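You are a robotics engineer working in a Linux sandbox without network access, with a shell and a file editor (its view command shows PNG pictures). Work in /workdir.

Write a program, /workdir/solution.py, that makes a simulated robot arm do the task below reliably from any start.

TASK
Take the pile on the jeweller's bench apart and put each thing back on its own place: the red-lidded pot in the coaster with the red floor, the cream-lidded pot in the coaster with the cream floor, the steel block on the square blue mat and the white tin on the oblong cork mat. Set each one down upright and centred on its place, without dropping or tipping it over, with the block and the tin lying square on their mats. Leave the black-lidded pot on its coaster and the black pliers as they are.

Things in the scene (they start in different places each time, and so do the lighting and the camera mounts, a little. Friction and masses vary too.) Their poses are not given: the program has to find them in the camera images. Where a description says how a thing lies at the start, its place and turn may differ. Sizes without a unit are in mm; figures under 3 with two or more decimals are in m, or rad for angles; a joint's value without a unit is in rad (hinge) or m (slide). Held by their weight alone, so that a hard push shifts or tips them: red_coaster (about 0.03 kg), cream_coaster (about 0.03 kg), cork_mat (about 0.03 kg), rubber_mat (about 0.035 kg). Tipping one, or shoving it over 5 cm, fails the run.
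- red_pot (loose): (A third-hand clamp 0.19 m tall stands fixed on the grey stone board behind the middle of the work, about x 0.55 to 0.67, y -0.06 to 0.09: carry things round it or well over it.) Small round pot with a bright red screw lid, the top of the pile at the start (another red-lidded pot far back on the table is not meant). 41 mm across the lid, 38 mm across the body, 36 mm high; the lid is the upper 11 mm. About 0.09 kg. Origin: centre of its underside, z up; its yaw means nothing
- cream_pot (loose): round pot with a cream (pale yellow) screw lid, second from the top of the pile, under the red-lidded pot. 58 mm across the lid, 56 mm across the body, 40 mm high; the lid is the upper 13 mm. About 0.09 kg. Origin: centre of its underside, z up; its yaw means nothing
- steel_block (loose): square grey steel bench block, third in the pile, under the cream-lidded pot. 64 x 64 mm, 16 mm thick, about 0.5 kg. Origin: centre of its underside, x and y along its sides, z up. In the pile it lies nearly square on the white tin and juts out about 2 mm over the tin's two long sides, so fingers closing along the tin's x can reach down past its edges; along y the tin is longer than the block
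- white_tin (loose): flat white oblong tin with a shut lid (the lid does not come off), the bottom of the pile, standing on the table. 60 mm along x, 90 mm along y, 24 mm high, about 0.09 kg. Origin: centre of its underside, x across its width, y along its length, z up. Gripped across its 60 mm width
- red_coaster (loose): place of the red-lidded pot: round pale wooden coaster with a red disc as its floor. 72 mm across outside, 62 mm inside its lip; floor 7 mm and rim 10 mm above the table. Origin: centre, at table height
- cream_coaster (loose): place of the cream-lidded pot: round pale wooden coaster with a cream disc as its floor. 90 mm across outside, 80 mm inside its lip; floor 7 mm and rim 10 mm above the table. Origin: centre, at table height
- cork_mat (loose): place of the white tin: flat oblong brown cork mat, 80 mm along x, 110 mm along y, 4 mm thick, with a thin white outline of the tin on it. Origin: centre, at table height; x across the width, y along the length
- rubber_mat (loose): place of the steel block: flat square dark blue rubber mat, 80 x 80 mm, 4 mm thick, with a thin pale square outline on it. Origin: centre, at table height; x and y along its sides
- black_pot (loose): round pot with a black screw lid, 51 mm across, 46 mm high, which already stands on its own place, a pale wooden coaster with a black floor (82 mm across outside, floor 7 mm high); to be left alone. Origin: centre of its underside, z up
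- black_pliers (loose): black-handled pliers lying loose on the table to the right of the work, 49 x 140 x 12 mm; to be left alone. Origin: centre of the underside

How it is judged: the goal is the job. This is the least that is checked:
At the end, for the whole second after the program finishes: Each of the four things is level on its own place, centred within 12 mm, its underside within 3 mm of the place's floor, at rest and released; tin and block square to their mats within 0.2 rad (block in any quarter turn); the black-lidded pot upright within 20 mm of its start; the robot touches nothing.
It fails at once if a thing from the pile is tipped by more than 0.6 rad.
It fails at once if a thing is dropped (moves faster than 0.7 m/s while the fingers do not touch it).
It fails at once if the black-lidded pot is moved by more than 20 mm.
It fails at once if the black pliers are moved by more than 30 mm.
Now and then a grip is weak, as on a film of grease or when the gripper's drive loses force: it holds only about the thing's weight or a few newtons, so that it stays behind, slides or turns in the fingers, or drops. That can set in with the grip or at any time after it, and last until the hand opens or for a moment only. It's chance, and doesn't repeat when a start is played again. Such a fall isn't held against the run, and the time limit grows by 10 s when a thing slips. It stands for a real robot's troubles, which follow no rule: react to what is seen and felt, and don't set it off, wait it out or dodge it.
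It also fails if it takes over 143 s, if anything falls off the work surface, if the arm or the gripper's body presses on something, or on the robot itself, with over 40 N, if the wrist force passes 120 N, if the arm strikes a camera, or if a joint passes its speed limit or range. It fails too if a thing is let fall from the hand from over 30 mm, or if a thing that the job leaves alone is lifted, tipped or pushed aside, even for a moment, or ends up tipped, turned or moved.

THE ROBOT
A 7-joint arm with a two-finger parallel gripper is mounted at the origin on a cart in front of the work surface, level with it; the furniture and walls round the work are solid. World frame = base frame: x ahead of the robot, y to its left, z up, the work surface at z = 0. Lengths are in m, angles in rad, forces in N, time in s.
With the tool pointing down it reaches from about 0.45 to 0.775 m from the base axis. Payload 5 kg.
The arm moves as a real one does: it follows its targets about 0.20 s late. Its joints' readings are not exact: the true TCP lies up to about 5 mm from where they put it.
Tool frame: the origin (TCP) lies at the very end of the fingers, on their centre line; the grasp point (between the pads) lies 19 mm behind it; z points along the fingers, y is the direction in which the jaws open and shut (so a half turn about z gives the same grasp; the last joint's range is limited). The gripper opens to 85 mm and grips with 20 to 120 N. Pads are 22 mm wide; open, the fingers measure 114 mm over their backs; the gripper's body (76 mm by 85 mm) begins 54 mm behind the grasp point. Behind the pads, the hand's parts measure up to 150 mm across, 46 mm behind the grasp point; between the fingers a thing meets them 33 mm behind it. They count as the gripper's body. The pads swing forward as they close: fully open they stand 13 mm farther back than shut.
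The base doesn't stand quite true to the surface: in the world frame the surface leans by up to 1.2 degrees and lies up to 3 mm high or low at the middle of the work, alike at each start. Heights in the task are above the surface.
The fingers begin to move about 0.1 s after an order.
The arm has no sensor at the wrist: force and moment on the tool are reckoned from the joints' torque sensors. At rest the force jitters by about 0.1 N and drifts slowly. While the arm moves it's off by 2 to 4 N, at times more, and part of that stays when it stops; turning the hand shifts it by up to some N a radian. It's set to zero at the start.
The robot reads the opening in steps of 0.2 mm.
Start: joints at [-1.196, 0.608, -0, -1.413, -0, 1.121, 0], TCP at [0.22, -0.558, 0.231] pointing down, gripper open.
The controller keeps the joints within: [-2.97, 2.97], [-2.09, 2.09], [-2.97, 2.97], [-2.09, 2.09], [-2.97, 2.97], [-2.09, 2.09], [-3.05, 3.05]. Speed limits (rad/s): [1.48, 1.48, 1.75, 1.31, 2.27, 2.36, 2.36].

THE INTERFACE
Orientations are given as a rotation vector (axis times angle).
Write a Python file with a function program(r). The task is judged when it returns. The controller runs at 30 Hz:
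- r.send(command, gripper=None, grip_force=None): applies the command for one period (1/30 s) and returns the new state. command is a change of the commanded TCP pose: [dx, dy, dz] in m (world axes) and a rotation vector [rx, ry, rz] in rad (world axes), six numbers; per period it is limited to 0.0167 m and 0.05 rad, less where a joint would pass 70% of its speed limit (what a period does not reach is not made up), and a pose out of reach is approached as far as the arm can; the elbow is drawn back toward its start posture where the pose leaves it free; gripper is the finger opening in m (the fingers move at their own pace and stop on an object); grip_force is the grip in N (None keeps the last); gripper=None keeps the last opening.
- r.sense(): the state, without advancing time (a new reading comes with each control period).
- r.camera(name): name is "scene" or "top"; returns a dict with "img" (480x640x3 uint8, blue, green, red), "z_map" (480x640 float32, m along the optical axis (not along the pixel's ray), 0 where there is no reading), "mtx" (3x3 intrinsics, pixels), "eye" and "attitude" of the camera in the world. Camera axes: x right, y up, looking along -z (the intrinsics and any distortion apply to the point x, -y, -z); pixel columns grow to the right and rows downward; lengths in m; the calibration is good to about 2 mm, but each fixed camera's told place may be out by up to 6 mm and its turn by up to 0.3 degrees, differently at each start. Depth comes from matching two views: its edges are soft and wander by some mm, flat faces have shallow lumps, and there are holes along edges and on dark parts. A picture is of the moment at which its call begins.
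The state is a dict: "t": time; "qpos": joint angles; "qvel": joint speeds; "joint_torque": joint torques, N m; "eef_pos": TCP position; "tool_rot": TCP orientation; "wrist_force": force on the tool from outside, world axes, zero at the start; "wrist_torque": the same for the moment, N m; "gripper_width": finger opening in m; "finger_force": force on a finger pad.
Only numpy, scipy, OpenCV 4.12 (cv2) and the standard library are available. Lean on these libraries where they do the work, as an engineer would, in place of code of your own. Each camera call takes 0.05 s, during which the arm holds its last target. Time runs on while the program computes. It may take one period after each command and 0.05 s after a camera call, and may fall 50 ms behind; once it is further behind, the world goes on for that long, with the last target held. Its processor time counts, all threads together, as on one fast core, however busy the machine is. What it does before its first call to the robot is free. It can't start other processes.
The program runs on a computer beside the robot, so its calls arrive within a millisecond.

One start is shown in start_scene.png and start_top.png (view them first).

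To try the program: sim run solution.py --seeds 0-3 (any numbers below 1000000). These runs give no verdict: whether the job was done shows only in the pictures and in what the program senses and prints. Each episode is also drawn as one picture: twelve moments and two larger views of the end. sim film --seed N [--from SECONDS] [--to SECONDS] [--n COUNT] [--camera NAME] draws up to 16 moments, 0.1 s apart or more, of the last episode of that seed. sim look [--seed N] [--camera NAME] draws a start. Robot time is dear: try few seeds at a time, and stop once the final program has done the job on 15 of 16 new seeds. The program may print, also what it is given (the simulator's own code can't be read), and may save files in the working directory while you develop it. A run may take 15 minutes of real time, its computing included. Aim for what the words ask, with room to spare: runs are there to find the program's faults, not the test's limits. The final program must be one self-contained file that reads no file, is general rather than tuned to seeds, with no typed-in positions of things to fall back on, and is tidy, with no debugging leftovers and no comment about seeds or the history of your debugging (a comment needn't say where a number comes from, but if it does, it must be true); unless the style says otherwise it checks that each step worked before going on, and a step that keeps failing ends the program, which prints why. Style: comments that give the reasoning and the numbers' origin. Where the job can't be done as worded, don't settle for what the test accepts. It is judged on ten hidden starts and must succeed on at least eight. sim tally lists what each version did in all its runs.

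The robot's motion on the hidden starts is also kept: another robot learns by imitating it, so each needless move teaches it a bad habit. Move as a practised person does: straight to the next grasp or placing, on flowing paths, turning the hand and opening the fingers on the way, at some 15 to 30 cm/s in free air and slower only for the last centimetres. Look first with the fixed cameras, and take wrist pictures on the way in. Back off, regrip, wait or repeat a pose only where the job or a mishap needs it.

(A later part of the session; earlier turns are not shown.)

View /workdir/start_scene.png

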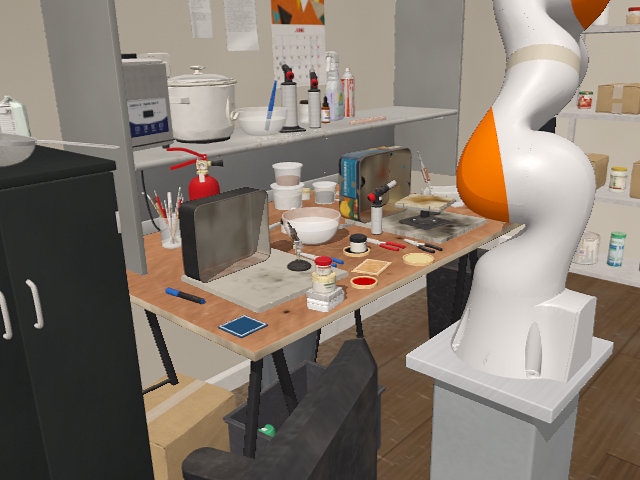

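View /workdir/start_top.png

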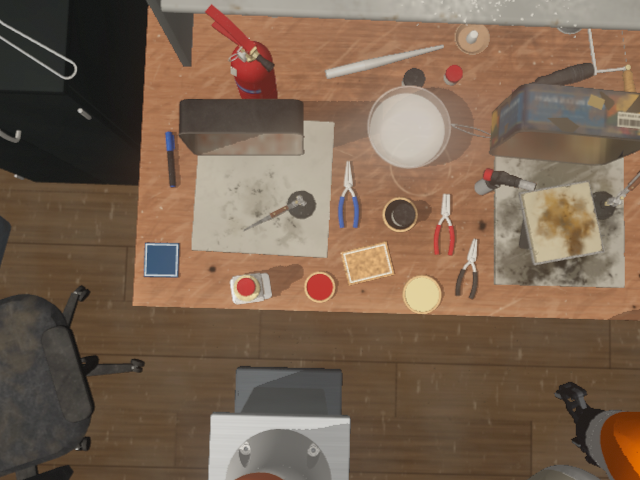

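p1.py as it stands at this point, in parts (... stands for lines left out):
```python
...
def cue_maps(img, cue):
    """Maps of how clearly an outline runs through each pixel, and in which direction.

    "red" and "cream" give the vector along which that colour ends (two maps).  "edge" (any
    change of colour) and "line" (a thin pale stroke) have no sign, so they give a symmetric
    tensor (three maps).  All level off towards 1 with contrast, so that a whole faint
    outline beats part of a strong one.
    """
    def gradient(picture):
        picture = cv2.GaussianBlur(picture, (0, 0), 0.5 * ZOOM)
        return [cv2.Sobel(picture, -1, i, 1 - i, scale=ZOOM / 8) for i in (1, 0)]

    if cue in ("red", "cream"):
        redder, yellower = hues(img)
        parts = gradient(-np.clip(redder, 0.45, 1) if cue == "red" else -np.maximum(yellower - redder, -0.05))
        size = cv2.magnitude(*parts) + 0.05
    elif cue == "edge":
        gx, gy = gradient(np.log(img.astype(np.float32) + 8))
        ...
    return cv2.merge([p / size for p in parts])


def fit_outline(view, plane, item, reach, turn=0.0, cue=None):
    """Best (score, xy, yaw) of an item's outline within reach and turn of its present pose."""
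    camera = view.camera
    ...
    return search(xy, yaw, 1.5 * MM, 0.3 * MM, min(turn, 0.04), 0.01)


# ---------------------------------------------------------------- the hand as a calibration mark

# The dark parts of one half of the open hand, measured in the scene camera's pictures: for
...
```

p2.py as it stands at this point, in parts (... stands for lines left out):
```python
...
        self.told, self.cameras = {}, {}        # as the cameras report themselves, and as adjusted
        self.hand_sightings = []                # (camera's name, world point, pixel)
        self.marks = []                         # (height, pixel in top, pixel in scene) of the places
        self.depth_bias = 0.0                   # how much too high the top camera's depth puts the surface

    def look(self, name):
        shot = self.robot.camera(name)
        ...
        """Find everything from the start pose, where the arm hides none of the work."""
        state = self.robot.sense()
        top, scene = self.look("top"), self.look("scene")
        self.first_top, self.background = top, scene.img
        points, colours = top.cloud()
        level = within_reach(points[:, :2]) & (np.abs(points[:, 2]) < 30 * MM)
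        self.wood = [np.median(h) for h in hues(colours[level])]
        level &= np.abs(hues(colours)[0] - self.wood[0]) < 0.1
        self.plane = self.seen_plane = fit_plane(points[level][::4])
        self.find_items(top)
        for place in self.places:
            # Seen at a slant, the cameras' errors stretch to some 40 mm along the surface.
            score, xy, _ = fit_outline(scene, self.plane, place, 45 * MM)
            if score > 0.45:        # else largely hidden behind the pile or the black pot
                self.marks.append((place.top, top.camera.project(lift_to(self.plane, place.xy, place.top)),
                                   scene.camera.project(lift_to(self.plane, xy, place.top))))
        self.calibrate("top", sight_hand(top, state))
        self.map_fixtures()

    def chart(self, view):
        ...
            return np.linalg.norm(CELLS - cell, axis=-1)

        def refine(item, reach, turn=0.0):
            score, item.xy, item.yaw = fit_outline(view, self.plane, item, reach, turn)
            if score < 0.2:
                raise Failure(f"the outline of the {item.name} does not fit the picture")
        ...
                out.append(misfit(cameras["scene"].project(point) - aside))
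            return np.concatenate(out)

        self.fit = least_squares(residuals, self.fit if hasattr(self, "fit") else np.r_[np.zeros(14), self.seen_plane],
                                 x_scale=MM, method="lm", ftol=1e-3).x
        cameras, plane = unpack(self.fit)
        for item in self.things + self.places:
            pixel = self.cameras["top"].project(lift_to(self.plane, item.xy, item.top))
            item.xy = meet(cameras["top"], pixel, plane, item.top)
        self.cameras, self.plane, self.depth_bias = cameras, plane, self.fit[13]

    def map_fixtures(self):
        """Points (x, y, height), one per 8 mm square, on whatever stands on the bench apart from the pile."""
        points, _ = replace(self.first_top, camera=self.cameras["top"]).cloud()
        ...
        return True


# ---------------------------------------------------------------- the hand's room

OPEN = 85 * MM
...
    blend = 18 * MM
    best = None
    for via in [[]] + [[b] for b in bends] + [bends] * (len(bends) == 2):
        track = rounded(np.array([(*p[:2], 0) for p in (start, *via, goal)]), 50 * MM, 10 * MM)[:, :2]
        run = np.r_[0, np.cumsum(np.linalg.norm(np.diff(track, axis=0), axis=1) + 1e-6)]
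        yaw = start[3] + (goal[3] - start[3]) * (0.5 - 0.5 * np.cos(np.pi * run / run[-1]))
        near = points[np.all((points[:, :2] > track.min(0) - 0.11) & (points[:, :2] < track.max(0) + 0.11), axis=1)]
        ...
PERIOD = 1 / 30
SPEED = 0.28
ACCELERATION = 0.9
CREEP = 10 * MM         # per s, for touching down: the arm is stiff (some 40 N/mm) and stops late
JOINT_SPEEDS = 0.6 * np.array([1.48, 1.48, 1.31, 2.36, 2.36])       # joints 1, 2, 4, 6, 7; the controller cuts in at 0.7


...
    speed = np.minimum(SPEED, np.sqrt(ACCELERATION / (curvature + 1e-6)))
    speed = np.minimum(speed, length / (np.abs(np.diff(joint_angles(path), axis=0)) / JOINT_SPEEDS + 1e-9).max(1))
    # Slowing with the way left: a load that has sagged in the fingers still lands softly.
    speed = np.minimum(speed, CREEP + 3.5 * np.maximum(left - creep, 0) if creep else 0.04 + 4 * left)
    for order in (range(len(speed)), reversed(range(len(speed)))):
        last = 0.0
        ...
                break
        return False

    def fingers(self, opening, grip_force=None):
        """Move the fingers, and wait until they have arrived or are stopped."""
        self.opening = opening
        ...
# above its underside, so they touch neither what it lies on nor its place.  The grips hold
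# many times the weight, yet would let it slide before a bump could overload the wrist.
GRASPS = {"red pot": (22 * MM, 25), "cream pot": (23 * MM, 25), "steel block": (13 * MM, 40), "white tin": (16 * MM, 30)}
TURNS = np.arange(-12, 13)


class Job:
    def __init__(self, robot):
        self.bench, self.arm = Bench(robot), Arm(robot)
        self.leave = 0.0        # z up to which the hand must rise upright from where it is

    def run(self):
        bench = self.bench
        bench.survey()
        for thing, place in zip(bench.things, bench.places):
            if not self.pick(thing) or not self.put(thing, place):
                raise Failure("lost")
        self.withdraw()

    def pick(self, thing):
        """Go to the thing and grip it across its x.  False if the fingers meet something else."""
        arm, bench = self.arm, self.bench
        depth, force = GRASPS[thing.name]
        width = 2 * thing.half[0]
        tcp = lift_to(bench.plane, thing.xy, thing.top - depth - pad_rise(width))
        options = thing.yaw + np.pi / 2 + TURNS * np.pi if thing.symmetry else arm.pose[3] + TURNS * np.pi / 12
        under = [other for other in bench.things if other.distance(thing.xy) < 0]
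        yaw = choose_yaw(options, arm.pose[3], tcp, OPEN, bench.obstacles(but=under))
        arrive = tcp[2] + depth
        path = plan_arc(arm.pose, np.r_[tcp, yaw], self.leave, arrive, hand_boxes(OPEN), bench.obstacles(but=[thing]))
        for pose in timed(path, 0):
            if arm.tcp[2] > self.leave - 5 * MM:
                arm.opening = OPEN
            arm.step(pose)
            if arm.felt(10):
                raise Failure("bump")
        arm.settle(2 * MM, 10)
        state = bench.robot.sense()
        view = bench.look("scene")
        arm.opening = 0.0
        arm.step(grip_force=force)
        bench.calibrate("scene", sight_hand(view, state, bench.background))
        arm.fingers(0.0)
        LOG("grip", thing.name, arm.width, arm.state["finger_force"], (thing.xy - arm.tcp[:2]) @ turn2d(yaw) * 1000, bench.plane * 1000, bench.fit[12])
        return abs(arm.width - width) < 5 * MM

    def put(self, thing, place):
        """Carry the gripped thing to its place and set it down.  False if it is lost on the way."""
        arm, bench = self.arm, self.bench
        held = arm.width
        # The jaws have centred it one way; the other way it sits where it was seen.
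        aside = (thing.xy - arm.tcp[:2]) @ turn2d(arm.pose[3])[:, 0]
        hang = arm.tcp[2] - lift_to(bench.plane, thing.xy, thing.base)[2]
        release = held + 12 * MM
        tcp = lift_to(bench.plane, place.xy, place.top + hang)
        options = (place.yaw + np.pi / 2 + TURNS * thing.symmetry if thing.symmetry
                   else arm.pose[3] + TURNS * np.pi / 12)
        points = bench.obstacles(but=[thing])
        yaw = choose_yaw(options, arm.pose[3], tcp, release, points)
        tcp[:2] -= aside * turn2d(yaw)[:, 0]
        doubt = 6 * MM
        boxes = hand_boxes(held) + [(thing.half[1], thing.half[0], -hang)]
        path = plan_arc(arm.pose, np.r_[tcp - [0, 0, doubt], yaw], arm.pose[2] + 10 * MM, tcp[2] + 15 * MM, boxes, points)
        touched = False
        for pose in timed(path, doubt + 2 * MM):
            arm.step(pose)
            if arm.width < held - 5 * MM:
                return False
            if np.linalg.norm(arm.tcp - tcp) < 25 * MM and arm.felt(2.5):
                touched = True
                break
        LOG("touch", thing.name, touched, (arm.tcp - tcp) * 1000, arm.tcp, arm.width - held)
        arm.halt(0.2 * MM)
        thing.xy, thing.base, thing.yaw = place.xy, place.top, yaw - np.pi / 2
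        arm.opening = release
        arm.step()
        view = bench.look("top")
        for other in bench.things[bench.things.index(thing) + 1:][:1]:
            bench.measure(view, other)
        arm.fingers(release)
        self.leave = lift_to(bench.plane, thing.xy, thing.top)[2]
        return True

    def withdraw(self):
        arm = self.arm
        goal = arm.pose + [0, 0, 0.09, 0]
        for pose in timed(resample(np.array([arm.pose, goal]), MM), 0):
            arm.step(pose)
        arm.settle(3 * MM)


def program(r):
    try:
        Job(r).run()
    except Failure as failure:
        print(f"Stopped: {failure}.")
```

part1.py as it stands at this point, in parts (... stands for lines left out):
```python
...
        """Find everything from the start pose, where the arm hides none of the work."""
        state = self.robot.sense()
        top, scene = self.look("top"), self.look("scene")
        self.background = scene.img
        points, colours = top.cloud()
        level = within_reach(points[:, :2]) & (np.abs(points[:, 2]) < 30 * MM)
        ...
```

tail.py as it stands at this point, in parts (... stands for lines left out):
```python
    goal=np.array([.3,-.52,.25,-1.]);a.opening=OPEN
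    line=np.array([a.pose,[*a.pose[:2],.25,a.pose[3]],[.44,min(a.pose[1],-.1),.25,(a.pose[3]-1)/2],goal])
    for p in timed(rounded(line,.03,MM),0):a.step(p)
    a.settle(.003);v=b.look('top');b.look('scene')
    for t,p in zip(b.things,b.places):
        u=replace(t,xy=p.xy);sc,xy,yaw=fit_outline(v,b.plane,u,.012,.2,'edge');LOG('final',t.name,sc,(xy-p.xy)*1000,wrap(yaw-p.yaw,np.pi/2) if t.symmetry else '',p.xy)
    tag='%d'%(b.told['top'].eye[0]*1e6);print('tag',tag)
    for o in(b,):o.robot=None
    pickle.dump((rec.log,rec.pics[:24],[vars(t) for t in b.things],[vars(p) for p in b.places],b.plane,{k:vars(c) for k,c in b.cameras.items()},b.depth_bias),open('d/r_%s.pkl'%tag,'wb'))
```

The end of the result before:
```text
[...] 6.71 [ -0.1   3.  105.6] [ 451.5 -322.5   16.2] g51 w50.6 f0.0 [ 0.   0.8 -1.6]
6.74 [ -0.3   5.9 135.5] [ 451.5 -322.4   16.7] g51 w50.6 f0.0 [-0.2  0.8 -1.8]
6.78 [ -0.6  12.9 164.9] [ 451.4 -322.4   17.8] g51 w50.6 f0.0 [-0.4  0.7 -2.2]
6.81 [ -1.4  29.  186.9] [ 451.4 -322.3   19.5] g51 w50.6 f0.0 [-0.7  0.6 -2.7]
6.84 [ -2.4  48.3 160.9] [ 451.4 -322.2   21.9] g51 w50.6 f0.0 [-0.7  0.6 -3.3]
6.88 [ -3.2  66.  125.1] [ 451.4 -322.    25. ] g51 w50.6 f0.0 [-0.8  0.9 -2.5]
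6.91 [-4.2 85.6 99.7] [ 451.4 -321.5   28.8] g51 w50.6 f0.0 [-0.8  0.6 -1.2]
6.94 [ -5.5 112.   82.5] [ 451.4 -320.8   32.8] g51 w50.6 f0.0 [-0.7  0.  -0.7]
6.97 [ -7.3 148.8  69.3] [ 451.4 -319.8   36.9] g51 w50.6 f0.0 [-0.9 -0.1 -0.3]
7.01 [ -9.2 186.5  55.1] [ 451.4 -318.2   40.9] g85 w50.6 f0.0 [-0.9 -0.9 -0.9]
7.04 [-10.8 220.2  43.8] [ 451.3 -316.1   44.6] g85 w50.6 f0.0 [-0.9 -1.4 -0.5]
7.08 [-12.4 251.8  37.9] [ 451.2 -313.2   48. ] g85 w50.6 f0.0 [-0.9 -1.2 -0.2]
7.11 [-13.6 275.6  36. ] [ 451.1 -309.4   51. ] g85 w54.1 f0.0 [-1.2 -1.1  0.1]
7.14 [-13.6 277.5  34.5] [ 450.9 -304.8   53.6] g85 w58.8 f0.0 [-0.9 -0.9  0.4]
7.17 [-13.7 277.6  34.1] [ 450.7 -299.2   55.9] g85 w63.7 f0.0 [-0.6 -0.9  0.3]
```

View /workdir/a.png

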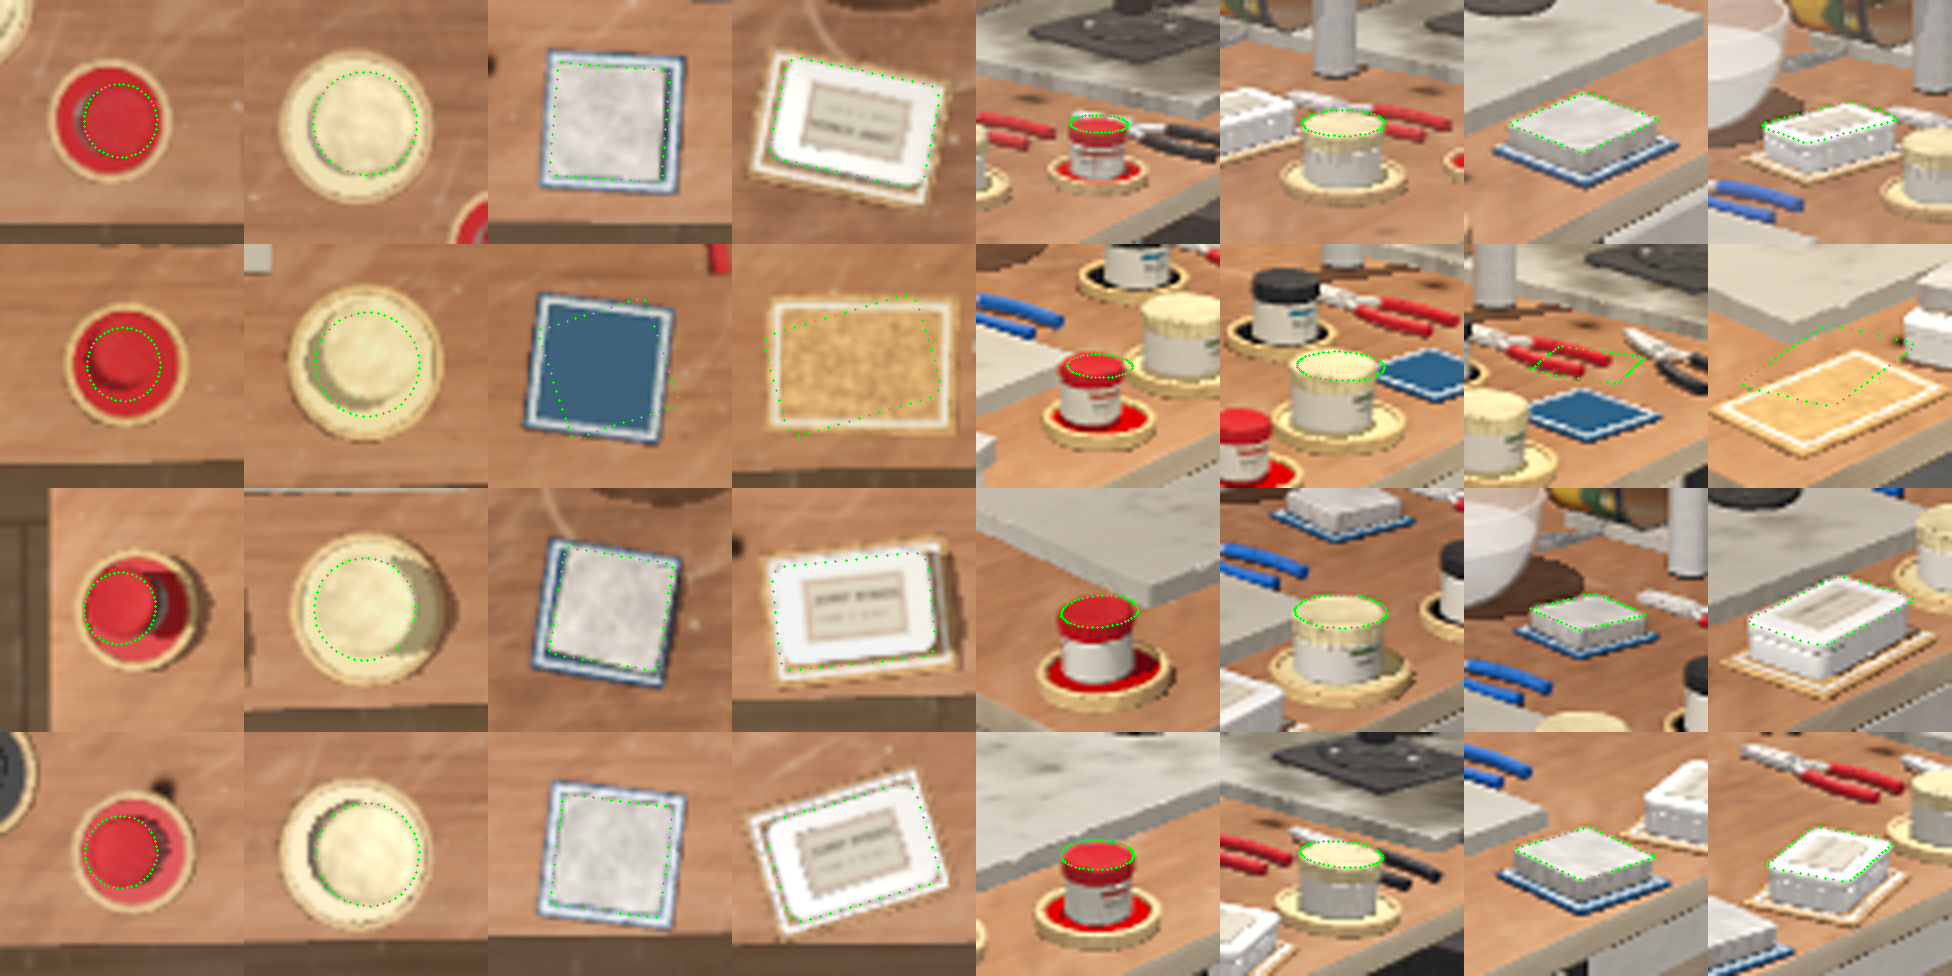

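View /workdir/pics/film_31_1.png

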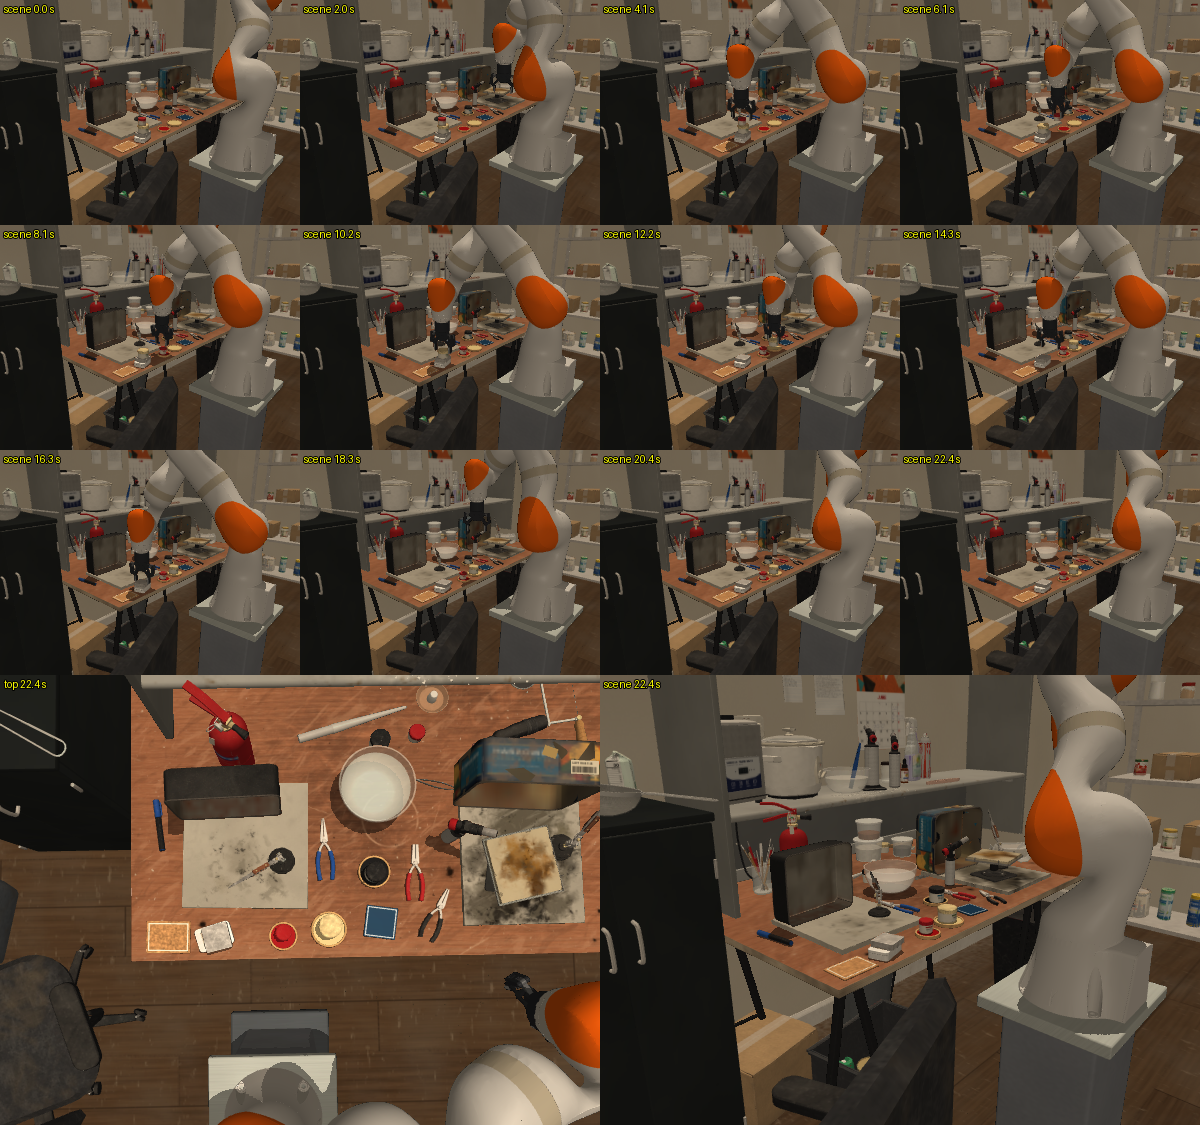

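```bash
cd /workdir; python3 - <<'E'
s=open('p1.py').read()
a=s.index("def fit_outline");b=s.index("# ---------------------------------------------------------------- the hand as")
s=s[:a]+'''def outline_scorer(view, plane, item, reach):
    """A function that scores the item's outline in this view, at one turn and many shifts from one position."""
    camera = view.camera
    ring, normals = item.outline()
    centre = lift_to(plane, item.xy, item.top)
    towards = (camera.eye - centre)[:2]
    pixel = camera.project(centre)
    jacobian = (camera.project(lift_to(plane, item.xy + MM * np.eye(2), item.top)) - pixel) / MM
    span = (np.hypot(*item.half) + reach + item.band) * np.abs(jacobian).sum(0).max() + 4
    img, origin = patch(view.img, pixel - span, pixel + span)
    maps = cue_maps(img, item.cue)

    def scores(xy, yaw, shifts):
        out = normals @ turn2d(yaw).T
        height = item.top - item.band * (out @ towards > 0)
        at = camera.project(lift_to(plane, xy + ring @ turn2d(yaw).T, height))
        n = out @ np.linalg.inv(jacobian).T
        n /= np.linalg.norm(n, axis=1, keepdims=True)
        weight = n if maps.shape[2] == 2 else np.c_[n[:, 0] ** 2, 2 * n[:, 0] * n[:, 1], n[:, 1] ** 2]
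        where = ((at - origin) * ZOOM).astype(np.float32) + (shifts @ jacobian * ZOOM).astype(np.float32)[:, None]
        values = cv2.remap(maps, where, None, cv2.INTER_LINEAR)
        return values.reshape(len(shifts), -1) @ weight.ravel().astype(np.float32) / len(ring)

    return scores


def fit_outline(views, plane, item, reach, turn=0.0):
    """Best (score, xy, yaw) of an item's outline within reach and turn of its present pose, over all the views."""
    scorers = [outline_scorer(view, plane, item, reach) for view in views]

    def steps(limit, step):
        return np.arange(-round(limit / step), round(limit / step) + 1) * step

    def search(xy, yaw, line, turns):
        shifts = np.stack(np.meshgrid(line, line), -1).reshape(-1, 2)
        scores = np.array([np.mean([score(xy, yaw + t, shifts) for score in scorers], 0) for t in turns])
        i, j = np.unravel_index(scores.argmax(), scores.shape)
        return float(scores[i, j]), xy + shifts[j], yaw + turns[i]

    turn = turn if item.symmetry else 0.0
    _, xy, yaw = search(item.xy, item.yaw, steps(reach, 1.5 * MM), steps(turn, 0.05))
    return search(xy, yaw, steps(1.5 * MM, 0.3 * MM), steps(min(turn, 0.04), 0.01))


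'''+s[b:]
s=s.replace('''    if cue in ("red", "cream"):
        redder, yellower = hues(img)
        parts = gradient(-np.clip(redder, 0.45, 1) if cue == "red" else -np.maximum(yellower - redder, -0.05))
''','''    if cue in ("red", "cream", "grey"):
        redder, yellower = hues(img)
        if cue == "red":        # the wood's own redness is up to 0.45
            outside = -np.clip(redder, 0.45, 1)
        elif cue == "cream":
            outside = -np.maximum(yellower - redder, -0.05)
        else:                   # the closing wipes out the mats' thin pale lines
            outside = cv2.morphologyEx(np.clip(cv2.magnitude(redder, yellower), 0.12, 0.4), cv2.MORPH_CLOSE,
                                       cv2.getStructuringElement(cv2.MORPH_ELLIPSE, (4 * ZOOM + 1,) * 2))
        parts = gradient(outside)
''').replace('''"red" and "cream" give the vector along which that colour ends (two maps).  "edge" (any
    change of colour) and "line" (a thin pale stroke) have no sign, so they give a symmetric
    tensor (three maps).  All level off towards 1 with contrast, so that a whole faint
    outline beats part of a strong one.''','''"red", "cream" and "grey" give the vector along which that colour ends (two maps).  "edge"
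    (any change of colour) and "line" (a thin pale stroke) have no sign, so they give a
    symmetric tensor (three maps).  All level off towards 1 with contrast, so that a whole
    faint outline beats part of a strong one.''')
open('p1.py','w').write(s)

s=open('p2.py').read()
s=s.replace("fit_outline(scene,","fit_outline([scene],").replace("fit_outline(view, self.plane, item","fit_outline([view], self.plane, item")
s=s.replace("""        self.depth_bias = 0.0                   # how much too high the top camera's depth puts the surface
""","""        self.unknowns = np.zeros(17)            # see calibrate()
        self.depth_bias = 0.0                   # how much too high the top camera's depth puts the surface
        self.first_top = self.background = self.wood = self.plane = self.seen_plane = None      # from survey()
        self.fixtures = self.bare = None
""")
s=s.replace("self.plane = self.seen_plane = fit_plane(points[level][::4])","self.plane = self.seen_plane = fit_plane(points[level][::4])\n        self.unknowns[14:] = self.plane")
s=s.replace('''        self.fit = least_squares(residuals, self.fit if hasattr(self, "fit") else np.r_[np.zeros(14), self.seen_plane],
                                 x_scale=MM, method="lm", ftol=1e-3).x
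''','''        self.unknowns = least_squares(residuals, self.unknowns, x_scale=MM, method="lm", ftol=1e-3).x
''').replace("self.fit)","self.unknowns)").replace("self.fit[13]","self.unknowns[13]")
s=s.replace("self.first_top, self.background = top, scene.img","self.background = scene.img").replace("self.first_top = self.background","self.background").replace("self.map_fixtures()",'self.map_fixtures(replace(top, camera=self.cameras["top"]))')
a=s.index("    def map_fixtures");b=s.index("# ---------------------------------------------------------------- the hand's room")
s=s[:a]+'''    def seen_from_above(self, thing):
        """The thing as chart() shows it: its top thrown onto the surface along the camera's rays."""
        camera = self.cameras["top"]
        return replace(thing, xy=meet(camera, camera.project(lift_to(self.plane, thing.xy, thing.top)), self.plane, 0))

    def map_fixtures(self, view):
        """Note whatever stands on the bench apart from the pile: as a chart of heights, and as points (x, y, height)."""
        self.bare = np.maximum(self.chart(view)[2], 0)
        for thing in self.things:
            self.bare[self.seen_from_above(thing).distance(CELLS) < 22 * MM] = 0

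        points, _ = view.cloud()
        points[:, 2] -= lift_to(self.plane, points[:, :2], self.depth_bias)[:, 2]
        radius = np.linalg.norm(points[:, :2], axis=1)
        # Under 28 mm the depth's lumps pass for things; nearer than x = 0.38 or above 0.4 is the arm itself.
        points = points[(points[:, 0] > 0.38) & (radius < REACH[1] + 0.1) & (points[:, 2] > 28 * MM)
                        & (points[:, 2] < 0.4) & (self.things[-1].distance(points[:, :2]) > 22 * MM)]
        points = points[np.argsort(-points[:, 2])]      # keep the highest in each 8 mm square
        points = points[np.unique(np.floor(points[:, :2] / (8 * MM)), axis=0, return_index=True)[1]]
        low, high, tall = CLAMP
        clamp = [(x, y, tall) for x in np.linspace(low[0], high[0], 7) for y in np.linspace(low[1], high[1], 11)]
        self.fixtures = np.vstack([points, clamp])

    def obstacles(self, but=()):
        """World points on the tops of the fixtures and of the things."""
        points = [self.fixtures]
        for thing in self.things:
            if thing not in but:
                ring = thing.xy + thing.outline(24)[0] @ turn2d(thing.yaw).T
                points.append(np.c_[ring, np.full(len(ring), thing.top)])
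        points = np.vstack(points)
        return lift_to(self.plane, points[:, :2], points[:, 2])

    def shows(self, view, item):
        """Whether the view is free onto the item's top; a margin is kept, as the depth's edges are soft."""
        ring, normals = item.outline(24)
        rim = item.xy + np.stack([ring * 0.5, ring + 5 * MM * normals]) @ turn2d(item.yaw).T
        front = view.sample(lift_to(self.plane, rim, item.top))[1]
        return np.mean(front > 70 * MM) < 0.1 and np.mean(np.isnan(front)) < 0.6

    def fit(self, views, item, reach, turn):
        """fit_outline() in those views that show the item, by the cue that suits what it lies on; None if none does."""
        views = [view for view in views if self.shows(view, item)]
        if item.cue == "edge" and item.base < 12 * MM:      # not on the tin or the stone: colour sets it off
            item = replace(item, cue="grey", band=item.tall)
        return fit_outline(views, self.plane, item, reach, turn) if views else None

    def update(self, views, item, reach, turn, least=0.3):
        """Correct the pose of an item that should be about where it is thought to be, if the views show it there."""
        found = self.fit(views, item, reach, turn)
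        LOG("update", item.name, found and (round(found[0], 2), (found[1] - item.xy) * 1000, round(found[2] - item.yaw, 2)))
        if found is not None and found[0] > least:
            _, item.xy, item.yaw = found

    def search(self, thing):
        """Look for a thing that may be anywhere, and set its pose.  False if it is not seen standing upright."""
        views = [self.look("top"), self.look("scene")]
        # The depth's lumps differ from picture to picture, so three are taken together.
        height = np.median([self.chart(view)[2] for view in (views[0], self.look("top"), self.look("top"))], 0)
        known = self.bare.copy()
        others = [other for other in self.things if other is not thing]
        for other in others:
            inside = self.seen_from_above(other).distance(CELLS) < 3 * MM
            known[inside] = np.maximum(known[inside], other.top)
        # The arm, and the rims of tall fixtures, would pass for something new.
        unclear = cv2.dilate(np.uint8((height > 0.15) | (self.bare > 30 * MM)), np.ones((9, 9))) > 0
        extra = np.clip(height - cv2.GaussianBlur(known, (0, 0), 5 * MM / GRID), 0, thing.tall) * ~unclear
        extra = cv2.GaussianBlur(extra, (0, 0), 0.6 * thing.half[0] / GRID) * within_reach(CELLS)

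        best = (0.0,)
        for _ in range(3):
            peak = np.unravel_index(extra.argmax(), extra.shape)
            if extra[peak] < 0.3 * thing.tall:
                break
            extra[np.linalg.norm(CELLS - CELLS[peak], axis=-1) < 50 * MM] = 0
            pixel = views[0].camera.project(lift_to(self.plane, CELLS[peak]))
            # It rests on the highest item under its middle, or else on the wood or the 15 mm stone board.
            rests = [item.top for item in others + self.places
                     if item.distance(meet(views[0].camera, pixel, self.plane, item.top + thing.tall)) < 8 * MM]
            for base in {*rests, 15 * MM * (self.bare[peak] > 9 * MM)}:
                guess = replace(thing, base=base, xy=meet(views[0].camera, pixel, self.plane, base + thing.tall))
                found = self.fit(views, guess, 9 * MM, thing.symmetry / 2)
                LOG("search", thing.name, guess.xy * 1000, base, found)
                if found is not None and found[0] > best[0]:
                    best = (*found, base)
        if best[0] < 0.25:
            return False
        _, thing.xy, thing.yaw, thing.base = best

        # In falling it may have pushed a place, or another thing.
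        for item in others + self.places:
            if not any(t.base > item.base and item.distance(t.xy) < t.half[1] + 5 * MM for t in self.things if t is not item):
                self.update(views, item, (20 if item in self.places else 6) * MM, 0.2, least=0.4)
        return True


'''+s[b:]
s=s.replace("""        track = rounded(np.array([(*p[:2], 0) for p in (start, *via, goal)]), 50 * MM, 10 * MM)[:, :2]
""","""        track = resample(np.array([(*p[:2], 0) for p in (start, *via, goal)]), 10 * MM)
        # A chord across the bench would pass nearer the base than the arm can fold.
        radius = np.linalg.norm(track, axis=1, keepdims=True)
        track *= np.maximum(1, min(0.44, radius[0, 0], radius[-1, 0]) / radius)
        track = rounded(track, 50 * MM, 10 * MM)[:, :2]
""")
s=s.replace("CREEP = 10 * MM ","CREEP = 7 * MM  ").replace("CREEP + 3.5 *","CREEP + 4.5 *")
a=s.index("    def halt(");b=s.index("    def fingers(")
s=s[:a]+'''    def halt(self):
        """Take back the lead that the command has downward, so that the arm stops sinking."""
        self.step(np.r_[self.pose[:2], max(self.pose[2], self.tcp[2] + 0.3 * MM), self.pose[3]])

    def settle(self, within):
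        """Wait for the lagging arm to come this close to its command.  False if it meets something or stays off."""
        goal = self.pose
        for waited in range(50):
            if np.linalg.norm(self.tcp - goal[:3]) < within:
                return True
            if waited == 20:        # four lags on: the controller has dropped a part of the command
                self.pose = np.r_[self.tcp, goal[3]]
                self.attitude = Rotation.from_rotvec(self.state["tool_rot"])
            self.step(goal)
            if self.felt(BUMP):
                break
        self.halt()
        return False

'''+s[b:]
s=s.replace("JOINT_SPEEDS =","BUMP = 10.0             # N: well above the 2 to 4 N that the force reading is off in motion\nJOINT_SPEEDS =",1)
a=s.index("TURNS = ")
s=s[:a]+'''TURNS = np.arange(-12, 13)
TRIES = 4
CENTRED, SQUARE = 7 * MM, 0.12      # a thing seen farther off than this is set down again


class Job:
    def __init__(self, robot):
        self.bench, self.arm = Bench(robot), Arm(robot)
        self.home = self.arm.pose
        self.leave = 0.0        # z up to which the hand must rise upright from where it is
        self.tries = {thing: 0 for thing in self.bench.things}

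    def run(self):
        self.bench.survey()
        pairs = list(zip(self.bench.things, self.bench.places))
        for thing, place in pairs:
            self.bring(thing, place)
        while True:
            self.withdraw()
            views = [self.bench.look("top"), self.bench.look("scene")]
            doubtful = [(thing, place) for thing, place in pairs if not self.seen_in_place(views, thing, place)]
            moved = False
            for thing, place in doubtful:
                self.find(thing, thing.xy)
                if not self.in_place(thing, place):
                    self.bring(thing, place)
                    moved = True
            if not moved:
                print("Done: all four things stand on their places.")
                return

    def bring(self, thing, place):
        """Move a thing to its place, looking for it again after each mishap."""
        while True:
            self.tries[thing] += 1
            if self.tries[thing] > TRIES:
                raise Failure(f"the {thing.name} is not on its place after {TRIES} tries")
            mishap = self.pick(thing) or self.put(thing, place)
            if not mishap:
                return
            print(f"{self.arm.state['t']:.1f} s, {thing.name}: {mishap}; looking for it")
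            self.find(thing, self.arm.tcp[:2])
            if self.in_place(thing, place):
                return

    def in_place(self, thing, place):
        miss = np.linalg.norm(thing.xy - place.xy)
        askew = abs(wrap(thing.yaw - place.yaw, thing.symmetry)) if thing.symmetry else 0.0
        print(f"{thing.name}: seen {miss / MM:.1f} mm and {askew:.2f} rad off its place")
        return miss < CENTRED and askew < SQUARE and thing.base <= place.top

    def seen_in_place(self, views, thing, place):
        found = self.bench.fit(views, thing, 15 * MM, 0.25)
        LOG("seen", thing.name, [self.bench.shows(v, thing) for v in views], found and found[0])
        return (found is not None and found[0] > 0.25
                and self.in_place(replace(thing, xy=found[1], yaw=found[2]), place))

    def travel(self, goal, arrive, but=()):
        """Move the empty hand to a pose, opening it on the way.  False if it bumps into something."""
        arm = self.arm
        path = plan_arc(arm.pose, goal, self.leave, arrive, hand_boxes(OPEN), self.bench.obstacles(but))
        for pose in timed(path, 0):
            if arm.tcp[2] > self.leave - 5 * MM:
                arm.opening = OPEN
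            arm.step(pose)
            if arm.felt(BUMP):
                arm.halt()
                return False
        self.leave = 0.0
        return arm.settle(2 * MM)

    def find(self, thing, near):
        """Swing the arm out of both cameras' way, to the right of where the thing should be, and look for it."""
        bearing = max(np.arctan2(near[1], near[0]) - 0.6, -1.2)
        aside = np.r_[0.45 * np.cos(bearing), 0.45 * np.sin(bearing), 0.16, self.arm.pose[3]]
        for pose in (aside, np.r_[self.home[:3], aside[3]]):        # from the start pose all the bench is seen
            pose[3] = np.clip(pose[3], *np.arctan2(pose[1], pose[0]) + np.array([-2.6, 2.6]))
            if not self.travel(pose, 0.0):
                raise Failure("the hand met something on its way out of the cameras' view")
            if self.bench.search(thing):
                return
        raise Failure(f"the {thing.name} is not to be seen standing upright within reach")

    def pick(self, thing):
        """Go to the thing and grip it across its x.  Returns what went wrong, if anything."""
        arm, bench = self.arm, self.bench
        depth, force = GRASPS[thing.name]
        width = 2 * thing.half[0]
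        tcp = lift_to(bench.plane, thing.xy, thing.top - depth - pad_rise(width))
        stack = [other for other in bench.things if other.distance(thing.xy) < 0]
        options = arm.pose[3] + TURNS * np.pi / 12
        if thing.symmetry:
            options = thing.yaw + np.pi / 2 + TURNS * thing.symmetry
            tin = bench.things[-1]
            if tin in stack:        # only across the tin is there room beside the block
                options = options[np.abs(wrap(options - np.pi / 2 - tin.yaw, np.pi)) <= np.pi / 4]
        yaw = choose_yaw(options, arm.pose[3], tcp, OPEN, bench.obstacles(but=stack))
        arrived = self.travel(np.r_[tcp, yaw], tcp[2] + depth, but=[thing])
        self.leave = lift_to(bench.plane, thing.xy, thing.top)[2]
        if not arrived:
            return "the open fingers did not get down round it"

        # The hand is open and still: the moment to sight it.  The sums are done while the fingers start.
        state = bench.robot.sense()
        view = bench.look("scene")
        arm.opening = 0.0
        arm.step(grip_force=force)
        if thing.base > 20 * MM:        # lower down, its neighbours hide the fingers
            bench.calibrate("scene", sight_hand(view, state, bench.background))
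        arm.fingers(0.0)
        LOG("grip", thing.name, arm.width, arm.state["finger_force"], (thing.xy - arm.tcp[:2]) @ turn2d(yaw) * 1000, bench.plane * 1000, bench.unknowns[12])
        if abs(arm.width - width) > 6 * MM:
            gripped = arm.width
            arm.fingers(OPEN)
            return f"the fingers stopped at {gripped / MM:.0f} mm"
        return None

    def put(self, thing, place):
        """Carry the gripped thing to its place and set it down.  Returns what went wrong, if anything."""
        arm, bench = self.arm, self.bench
        held = arm.width
        # The jaws have centred it one way; the other way it sits where it was seen.
        aside = (thing.xy - arm.tcp[:2]) @ turn2d(arm.pose[3])[:, 0]
        hang = arm.tcp[2] - lift_to(bench.plane, thing.xy, thing.base)[2]
        release = held + 12 * MM
        tcp = lift_to(bench.plane, place.xy, place.top + hang)
        options = (place.yaw + np.pi / 2 + TURNS * thing.symmetry if thing.symmetry
                   else arm.pose[3] + TURNS * np.pi / 12)
        points = bench.obstacles(but=[thing])
        yaw = choose_yaw(options, arm.pose[3], tcp, release, points)
        tcp[:2] -= aside * turn2d(yaw)[:, 0]
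        overrun = 8 * MM        # aimed this far below the expected floor; the touch ends the move
        boxes = hand_boxes(held) + [(thing.half[1], thing.half[0], -hang)]
        path = plan_arc(arm.pose, np.r_[tcp - [0, 0, overrun], yaw], arm.pose[2] + 20 * MM, tcp[2] + 15 * MM, boxes, points)
        pressed = arm.pose[2]
        for pose in timed(path, overrun + MM):
            arm.step(pose)
            if arm.width < held - 9 * MM:
                arm.opening = OPEN
                arm.halt()
                self.leave = arm.pose[2] + 10 * MM
                return "it slipped out of the fingers"
            off = arm.tcp - tcp
            if np.linalg.norm(off[:2]) < 15 * MM and pose[2] < pressed and arm.felt(2.5 if off[2] < 15 * MM else 6):
                break
            pressed = pose[2]
        LOG("touch", thing.name, off * 1000, arm.tcp * 1000, arm.width - held)

        arm.opening = release
        arm.halt()
        thing.xy, thing.base, thing.yaw = place.xy, place.top, yaw - np.pi / 2
        # While the fingers open, look at the thing that this one has uncovered.
        following = next((other for other in bench.things if not self.tries[other]), None)
        if following is not None:
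            bench.update([bench.look("top")], following, 4 * MM, 0.1)
        arm.fingers(release)
        self.leave = lift_to(bench.plane, thing.xy, thing.top)[2]
        if abs(off[2]) > 4.5 * MM:
            return f"it was let go {off[2] / MM:+.0f} mm from the expected height, so it may have shifted in the fingers"
        return None

    def withdraw(self):
        """Rise off the last thing, far enough for the scene camera to see past the fingers."""
        arm = self.arm
        if arm.pose[2] < 0.1:
            for pose in timed(resample(np.array([arm.pose, np.r_[arm.pose[:2], 0.11, arm.pose[3]]]), MM), 0):
                arm.step(pose)
            arm.settle(8 * MM)


def program(r):
    try:
        Job(r).run()
    except Failure as failure:
        print(f"Stopped: {failure}.")
'''
open('p2.py','w').write(s)
s=open('tail.py').read()
s=s.replace("v=b.look('top');b.look('scene')","V=[b.look('top'),b.look('scene')]").replace("sc,xy,yaw=fit_outline(v,b.plane,u,.012,.2,'edge');LOG('final',t.name,sc,(xy-p.xy)*1000,wrap(yaw-p.yaw,np.pi/2) if t.symmetry else '',p.xy)","LOG('final',t.name,[f and (round(f[0],2),(f[1]-p.xy)*1000) for f in [b.fit(v,u,.015,.2) for v in (V,V[:1],V[1:])]],p.xy*1000)").replace("rec.pics[:24]","rec.pics[-24:]")
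open('tail.py','w').write(s)
E
cat p1.py p2.py tail.py > dev.py; time sim run dev.py --seeds 8-15
```

```text
seed 8: stopped at 0.10 s: the program stopped with an error, or used up its computing time (0.1 s)
  peaks (forces smoothed over 0.04 s; joint_speed as a share of its limit): {'wrist_N': 0.02, 'joint_speed': 0.0}
  printed:
    Traceback (most recent call last):
      File "/workdir/dev.py", line 946, in program
        try: job.run()
             ~~~~~~~^^
      File "/workdir/dev.py", line 769, in run
        self.bench.survey()
        ~~~~~~~~~~~~~~~~~^^
      File "/workdir/dev.py", line 368, in survey
        self.map_fixtures(replace(top, camera=self.cameras["top"]))
        ~~~~~~~~~~~~~~~~~^^^^^^^^^^^^^^^^^^^^^^^^^^^^^^^^^^^^^^^^^^
      File "/workdir/dev.py", line 468, in map_fixtures
        self.bare = np.maximum(self.chart(view)[2], 0)
                               ~~~~~~~~~~^^^^^^
      File "/workdir/dev.py", line 374, in chart
        return redder, yellower, cv2.medianBlur(np.nan_to_num(front - self.depth_bias), 5)
                                 ~~~~~~~~~~~~~~^^^^^^^^^^^^^^^^^^^^^^^^^^^^^^^^^^^^^^^^^^^
    cv2.error: OpenCV(4.12.0) /io/opencv/modules/imgproc/src/median_blur.simd.hpp:887: error: (-210:Unsupported format or combination of formats)  in function 'medianBlur'
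seed 9: stopped at 0.10 s: the program stopped with an error, or used up its computing time (0.1 s)
  peaks (forces smoothed over 0.04 s; joint_speed as a share of its limit): {'wrist_N': 0.02, 'joint_speed': 0.0}
  printed:
    Traceback (most recent call last):
      File "/workdir/dev.py", line 946, in program
        try: job.run()
             ~~~~~~~^^
      File "/workdir/dev.py", line 769, in run
        self.bench.survey()
        ~~~~~~~~~~~~~~~~~^^
      File "/workdir/dev.py", line 368, in survey
        self.map_fixtures(replace(top, camera=self.cameras["top"]))
        ~~~~~~~~~~~~~~~~~^^^^^^^^^^^^^^^^^^^^^^^^^^^^^^^^^^^^^^^^^^
      File "/workdir/dev.py", line 468, in map_fixtures
        self.bare = np.maximum(self.chart(view)[2], 0)
                               ~~~~~~~~~~^^^^^^
      File "/workdir/dev.py", line 374, in chart
        return redder, yellower, cv2.medianBlur(np.nan_to_num(front - self.depth_bias), 5)
                                 ~~~~~~~~~~~~~~^^^^^^^^^^^^^^^^^^^^^^^^^^^^^^^^^^^^^^^^^^^
    cv2.error: OpenCV(4.12.0) /io/opencv/modules/imgproc/src/median_blur.simd.hpp:887: error: (-210:Unsupported format or combination of formats)  in function 'medianBlur'
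seed 10: stopped at 0.10 s: the program stopped with an error, or used up its computing time (0.1 s)
  peaks (forces smoothed over 0.04 s; joint_speed as a share of its limit): {'wrist_N': 0.02, 'joint_speed': 0.0}
  printed:
    Traceback (most recent call last):
      File "/workdir/dev.py", line 946, in program
        try: job.run()
             ~~~~~~~^^
      File "/workdir/dev.py", line 769, in run
        self.bench.survey()
        ~~~~~~~~~~~~~~~~~^^
      File "/workdir/dev.py", line 368, in survey
        self.map_fixtures(replace(top, camera=self.cameras["top"]))
        ~~~~~~~~~~~~~~~~~^^^^^^^^^^^^^^^^^^^^^^^^^^^^^^^^^^^^^^^^^^
      File "/workdir/dev.py", line 468, in map_fixtures
        self.bare = np.maximum(self.chart(view)[2], 0)
                               ~~~~~~~~~~^^^^^^
      File "/workdir/dev.py", line 374, in chart
        return redder, yellower, cv2.medianBlur(np.nan_to_num(front - self.depth_bias), 5)
                                 ~~~~~~~~~~~~~~^^^^^^^^^^^^^^^^^^^^^^^^^^^^^^^^^^^^^^^^^^^
    cv2.error: OpenCV(4.12.0) /io/opencv/modules/imgproc/src/median_blur.simd.hpp:887: error: (-210:Unsupported format or combination of formats)  in function 'medianBlur'
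seed 11: stopped at 0.10 s: the program stopped with an error, or used up its computing time (0.1 s)
  peaks (forces smoothed over 0.04 s; joint_speed as a share of its limit): {'wrist_N': 0.02, 'joint_speed': 0.0}
  printed:
    Traceback (most recent call last):
      File "/workdir/dev.py", line 946, in program
        try: job.run()
             ~~~~~~~^^
      File "/workdir/dev.py", line 769, in run
        self.bench.survey()
        ~~~~~~~~~~~~~~~~~^^
      File "/workdir/dev.py", line 368, in survey
        self.map_fixtures(replace(top, camera=self.cameras["top"]))
        ~~~~~~~~~~~~~~~~~^^^^^^^^^^^^^^^^^^^^^^^^^^^^^^^^^^^^^^^^^^
      File "/workdir/dev.py", line 468, in map_fixtures
        self.bare = np.maximum(self.chart(view)[2], 0)
                               ~~~~~~~~~~^^^^^^
      File "/workdir/dev.py", line 374, in chart
        return redder, yellower, cv2.medianBlur(np.nan_to_num(front - self.depth_bias), 5)
                                 ~~~~~~~~~~~~~~^^^^^^^^^^^^^^^^^^^^^^^^^^^^^^^^^^^^^^^^^^^
    cv2.error: OpenCV(4.12.0) /io/opencv/modules/imgproc/src/median_blur.simd.hpp:887: error: (-210:Unsupported format or combination of formats)  in function 'medianBlur'
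seed 12: stopped at 0.10 s: the program stopped with an error, or used up its computing time (0.1 s)
  peaks (forces smoothed over 0.04 s; joint_speed as a share of its limit): {'wrist_N': 0.02, 'joint_speed': 0.0}
  printed:
    Traceback (most recent call last):
      File "/workdir/dev.py", line 946, in program
        try: job.run()
             ~~~~~~~^^
      File "/workdir/dev.py", line 769, in run
        self.bench.survey()
        ~~~~~~~~~~~~~~~~~^^
      File "/workdir/dev.py", line 368, in survey
        self.map_fixtures(replace(top, camera=self.cameras["top"]))
        ~~~~~~~~~~~~~~~~~^^^^^^^^^^^^^^^^^^^^^^^^^^^^^^^^^^^^^^^^^^
      File "/workdir/dev.py", line 468, in map_fixtures
        self.bare = np.maximum(self.chart(view)[2], 0)
                               ~~~~~~~~~~^^^^^^
      File "/workdir/dev.py", line 374, in chart
        return redder, yellower, cv2.medianBlur(np.nan_to_num(front - self.depth_bias), 5)
                                 ~~~~~~~~~~~~~~^^^^^^^^^^^^^^^^^^^^^^^^^^^^^^^^^^^^^^^^^^^
    cv2.error: OpenCV(4.12.0) /io/opencv/modules/imgproc/src/median_blur.simd.hpp:887: error: (-210:Unsupported format or combination of formats)  in function 'medianBlur'
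seed 13: stopped at 0.10 s: the program stopped with an error, or used up its computing time (0.1 s)
  peaks (forces smoothed over 0.04 s; joint_speed as a share of its limit): {'wrist_N': 0.02, 'joint_speed': 0.0}
  printed:
    Traceback (most recent call last):
      File "/workdir/dev.py", line 946, in program
        try: job.run()
             ~~~~~~~^^
      File "/workdir/dev.py", line 769, in run
        self.bench.survey()
        ~~~~~~~~~~~~~~~~~^^
      File "/workdir/dev.py", line 368, in survey
        self.map_fixtures(replace(top, camera=self.cameras["top"]))
        ~~~~~~~~~~~~~~~~~^^^^^^^^^^^^^^^^^^^^^^^^^^^^^^^^^^^^^^^^^^
      File "/workdir/dev.py", line 468, in map_fixtures
        self.bare = np.maximum(self.chart(view)[2], 0)
                               ~~~~~~~~~~^^^^^^
      File "/workdir/dev.py", line 374, in chart
        return redder, yellower, cv2.medianBlur(np.nan_to_num(front - self.depth_bias), 5)
                                 ~~~~~~~~~~~~~~^^^^^^^^^^^^^^^^^^^^^^^^^^^^^^^^^^^^^^^^^^^
    cv2.error: OpenCV(4.12.0) /io/opencv/modules/imgproc/src/median_blur.simd.hpp:887: error: (-210:Unsupported format or combination of formats)  in function 'medianBlur'
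seed 14: stopped at 0.10 s: the program stopped with an error, or used up its computing time (0.1 s)
  peaks (forces smoothed over 0.04 s; joint_speed as a share of its limit): {'wrist_N': 0.02, 'joint_speed': 0.0}
  printed:
    Traceback (most recent call last):
      File "/workdir/dev.py", line 946, in program
        try: job.run()
             ~~~~~~~^^
      File "/workdir/dev.py", line 769, in run
        self.bench.survey()
        ~~~~~~~~~~~~~~~~~^^
      File "/workdir/dev.py", line 368, in survey
        self.map_fixtures(replace(top, camera=self.cameras["top"]))
        ~~~~~~~~~~~~~~~~~^^^^^^^^^^^^^^^^^^^^^^^^^^^^^^^^^^^^^^^^^^
      File "/workdir/dev.py", line 468, in map_fixtures
        self.bare = np.maximum(self.chart(view)[2], 0)
                               ~~~~~~~~~~^^^^^^
      File "/workdir/dev.py", line 374, in chart
        return redder, yellower, cv2.medianBlur(np.nan_to_num(front - self.depth_bias), 5)
                                 ~~~~~~~~~~~~~~^^^^^^^^^^^^^^^^^^^^^^^^^^^^^^^^^^^^^^^^^^^
    cv2.error: OpenCV(4.12.0) /io/opencv/modules/imgproc/src/median_blur.simd.hpp:887: error: (-210:Unsupported format or combination of formats)  in function 'medianBlur'
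seed 15: stopped at 0.10 s: the program stopped with an error, or used up its computing time (0.1 s)
  peaks (forces smoothed over 0.04 s; joint_speed as a share of its limit): {'wrist_N': 0.02, 'joint_speed': 0.0}
  printed:
    Traceback (most recent call last):
      File "/workdir/dev.py", line 946, in program
        try: job.run()
             ~~~~~~~^^
      File "/workdir/dev.py", line 769, in run
        self.bench.survey()
        ~~~~~~~~~~~~~~~~~^^
      File "/workdir/dev.py", line 368, in survey
        self.map_fixtures(replace(top, camera=self.cameras["top"]))
        ~~~~~~~~~~~~~~~~~^^^^^^^^^^^^^^^^^^^^^^^^^^^^^^^^^^^^^^^^^^
      File "/workdir/dev.py", line 468, in map_fixtures
        self.bare = np.maximum(self.chart(view)[2], 0)
                               ~~~~~~~~~~^^^^^^
      File "/workdir/dev.py", line 374, in chart
        return redder, yellower, cv2.medianBlur(np.nan_to_num(front - self.depth_bias), 5)
                                 ~~~~~~~~~~~~~~^^^^^^^^^^^^^^^^^^^^^^^^^^^^^^^^^^^^^^^^^^^
    cv2.error: OpenCV(4.12.0) /io/opencv/modules/imgproc/src/median_blur.simd.hpp:887: error: (-210:Unsupported format or combination of formats)  in function 'medianBlur'
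8 run

real	0m14.249s
user	0m0.064s
sys	0m0.033s
```

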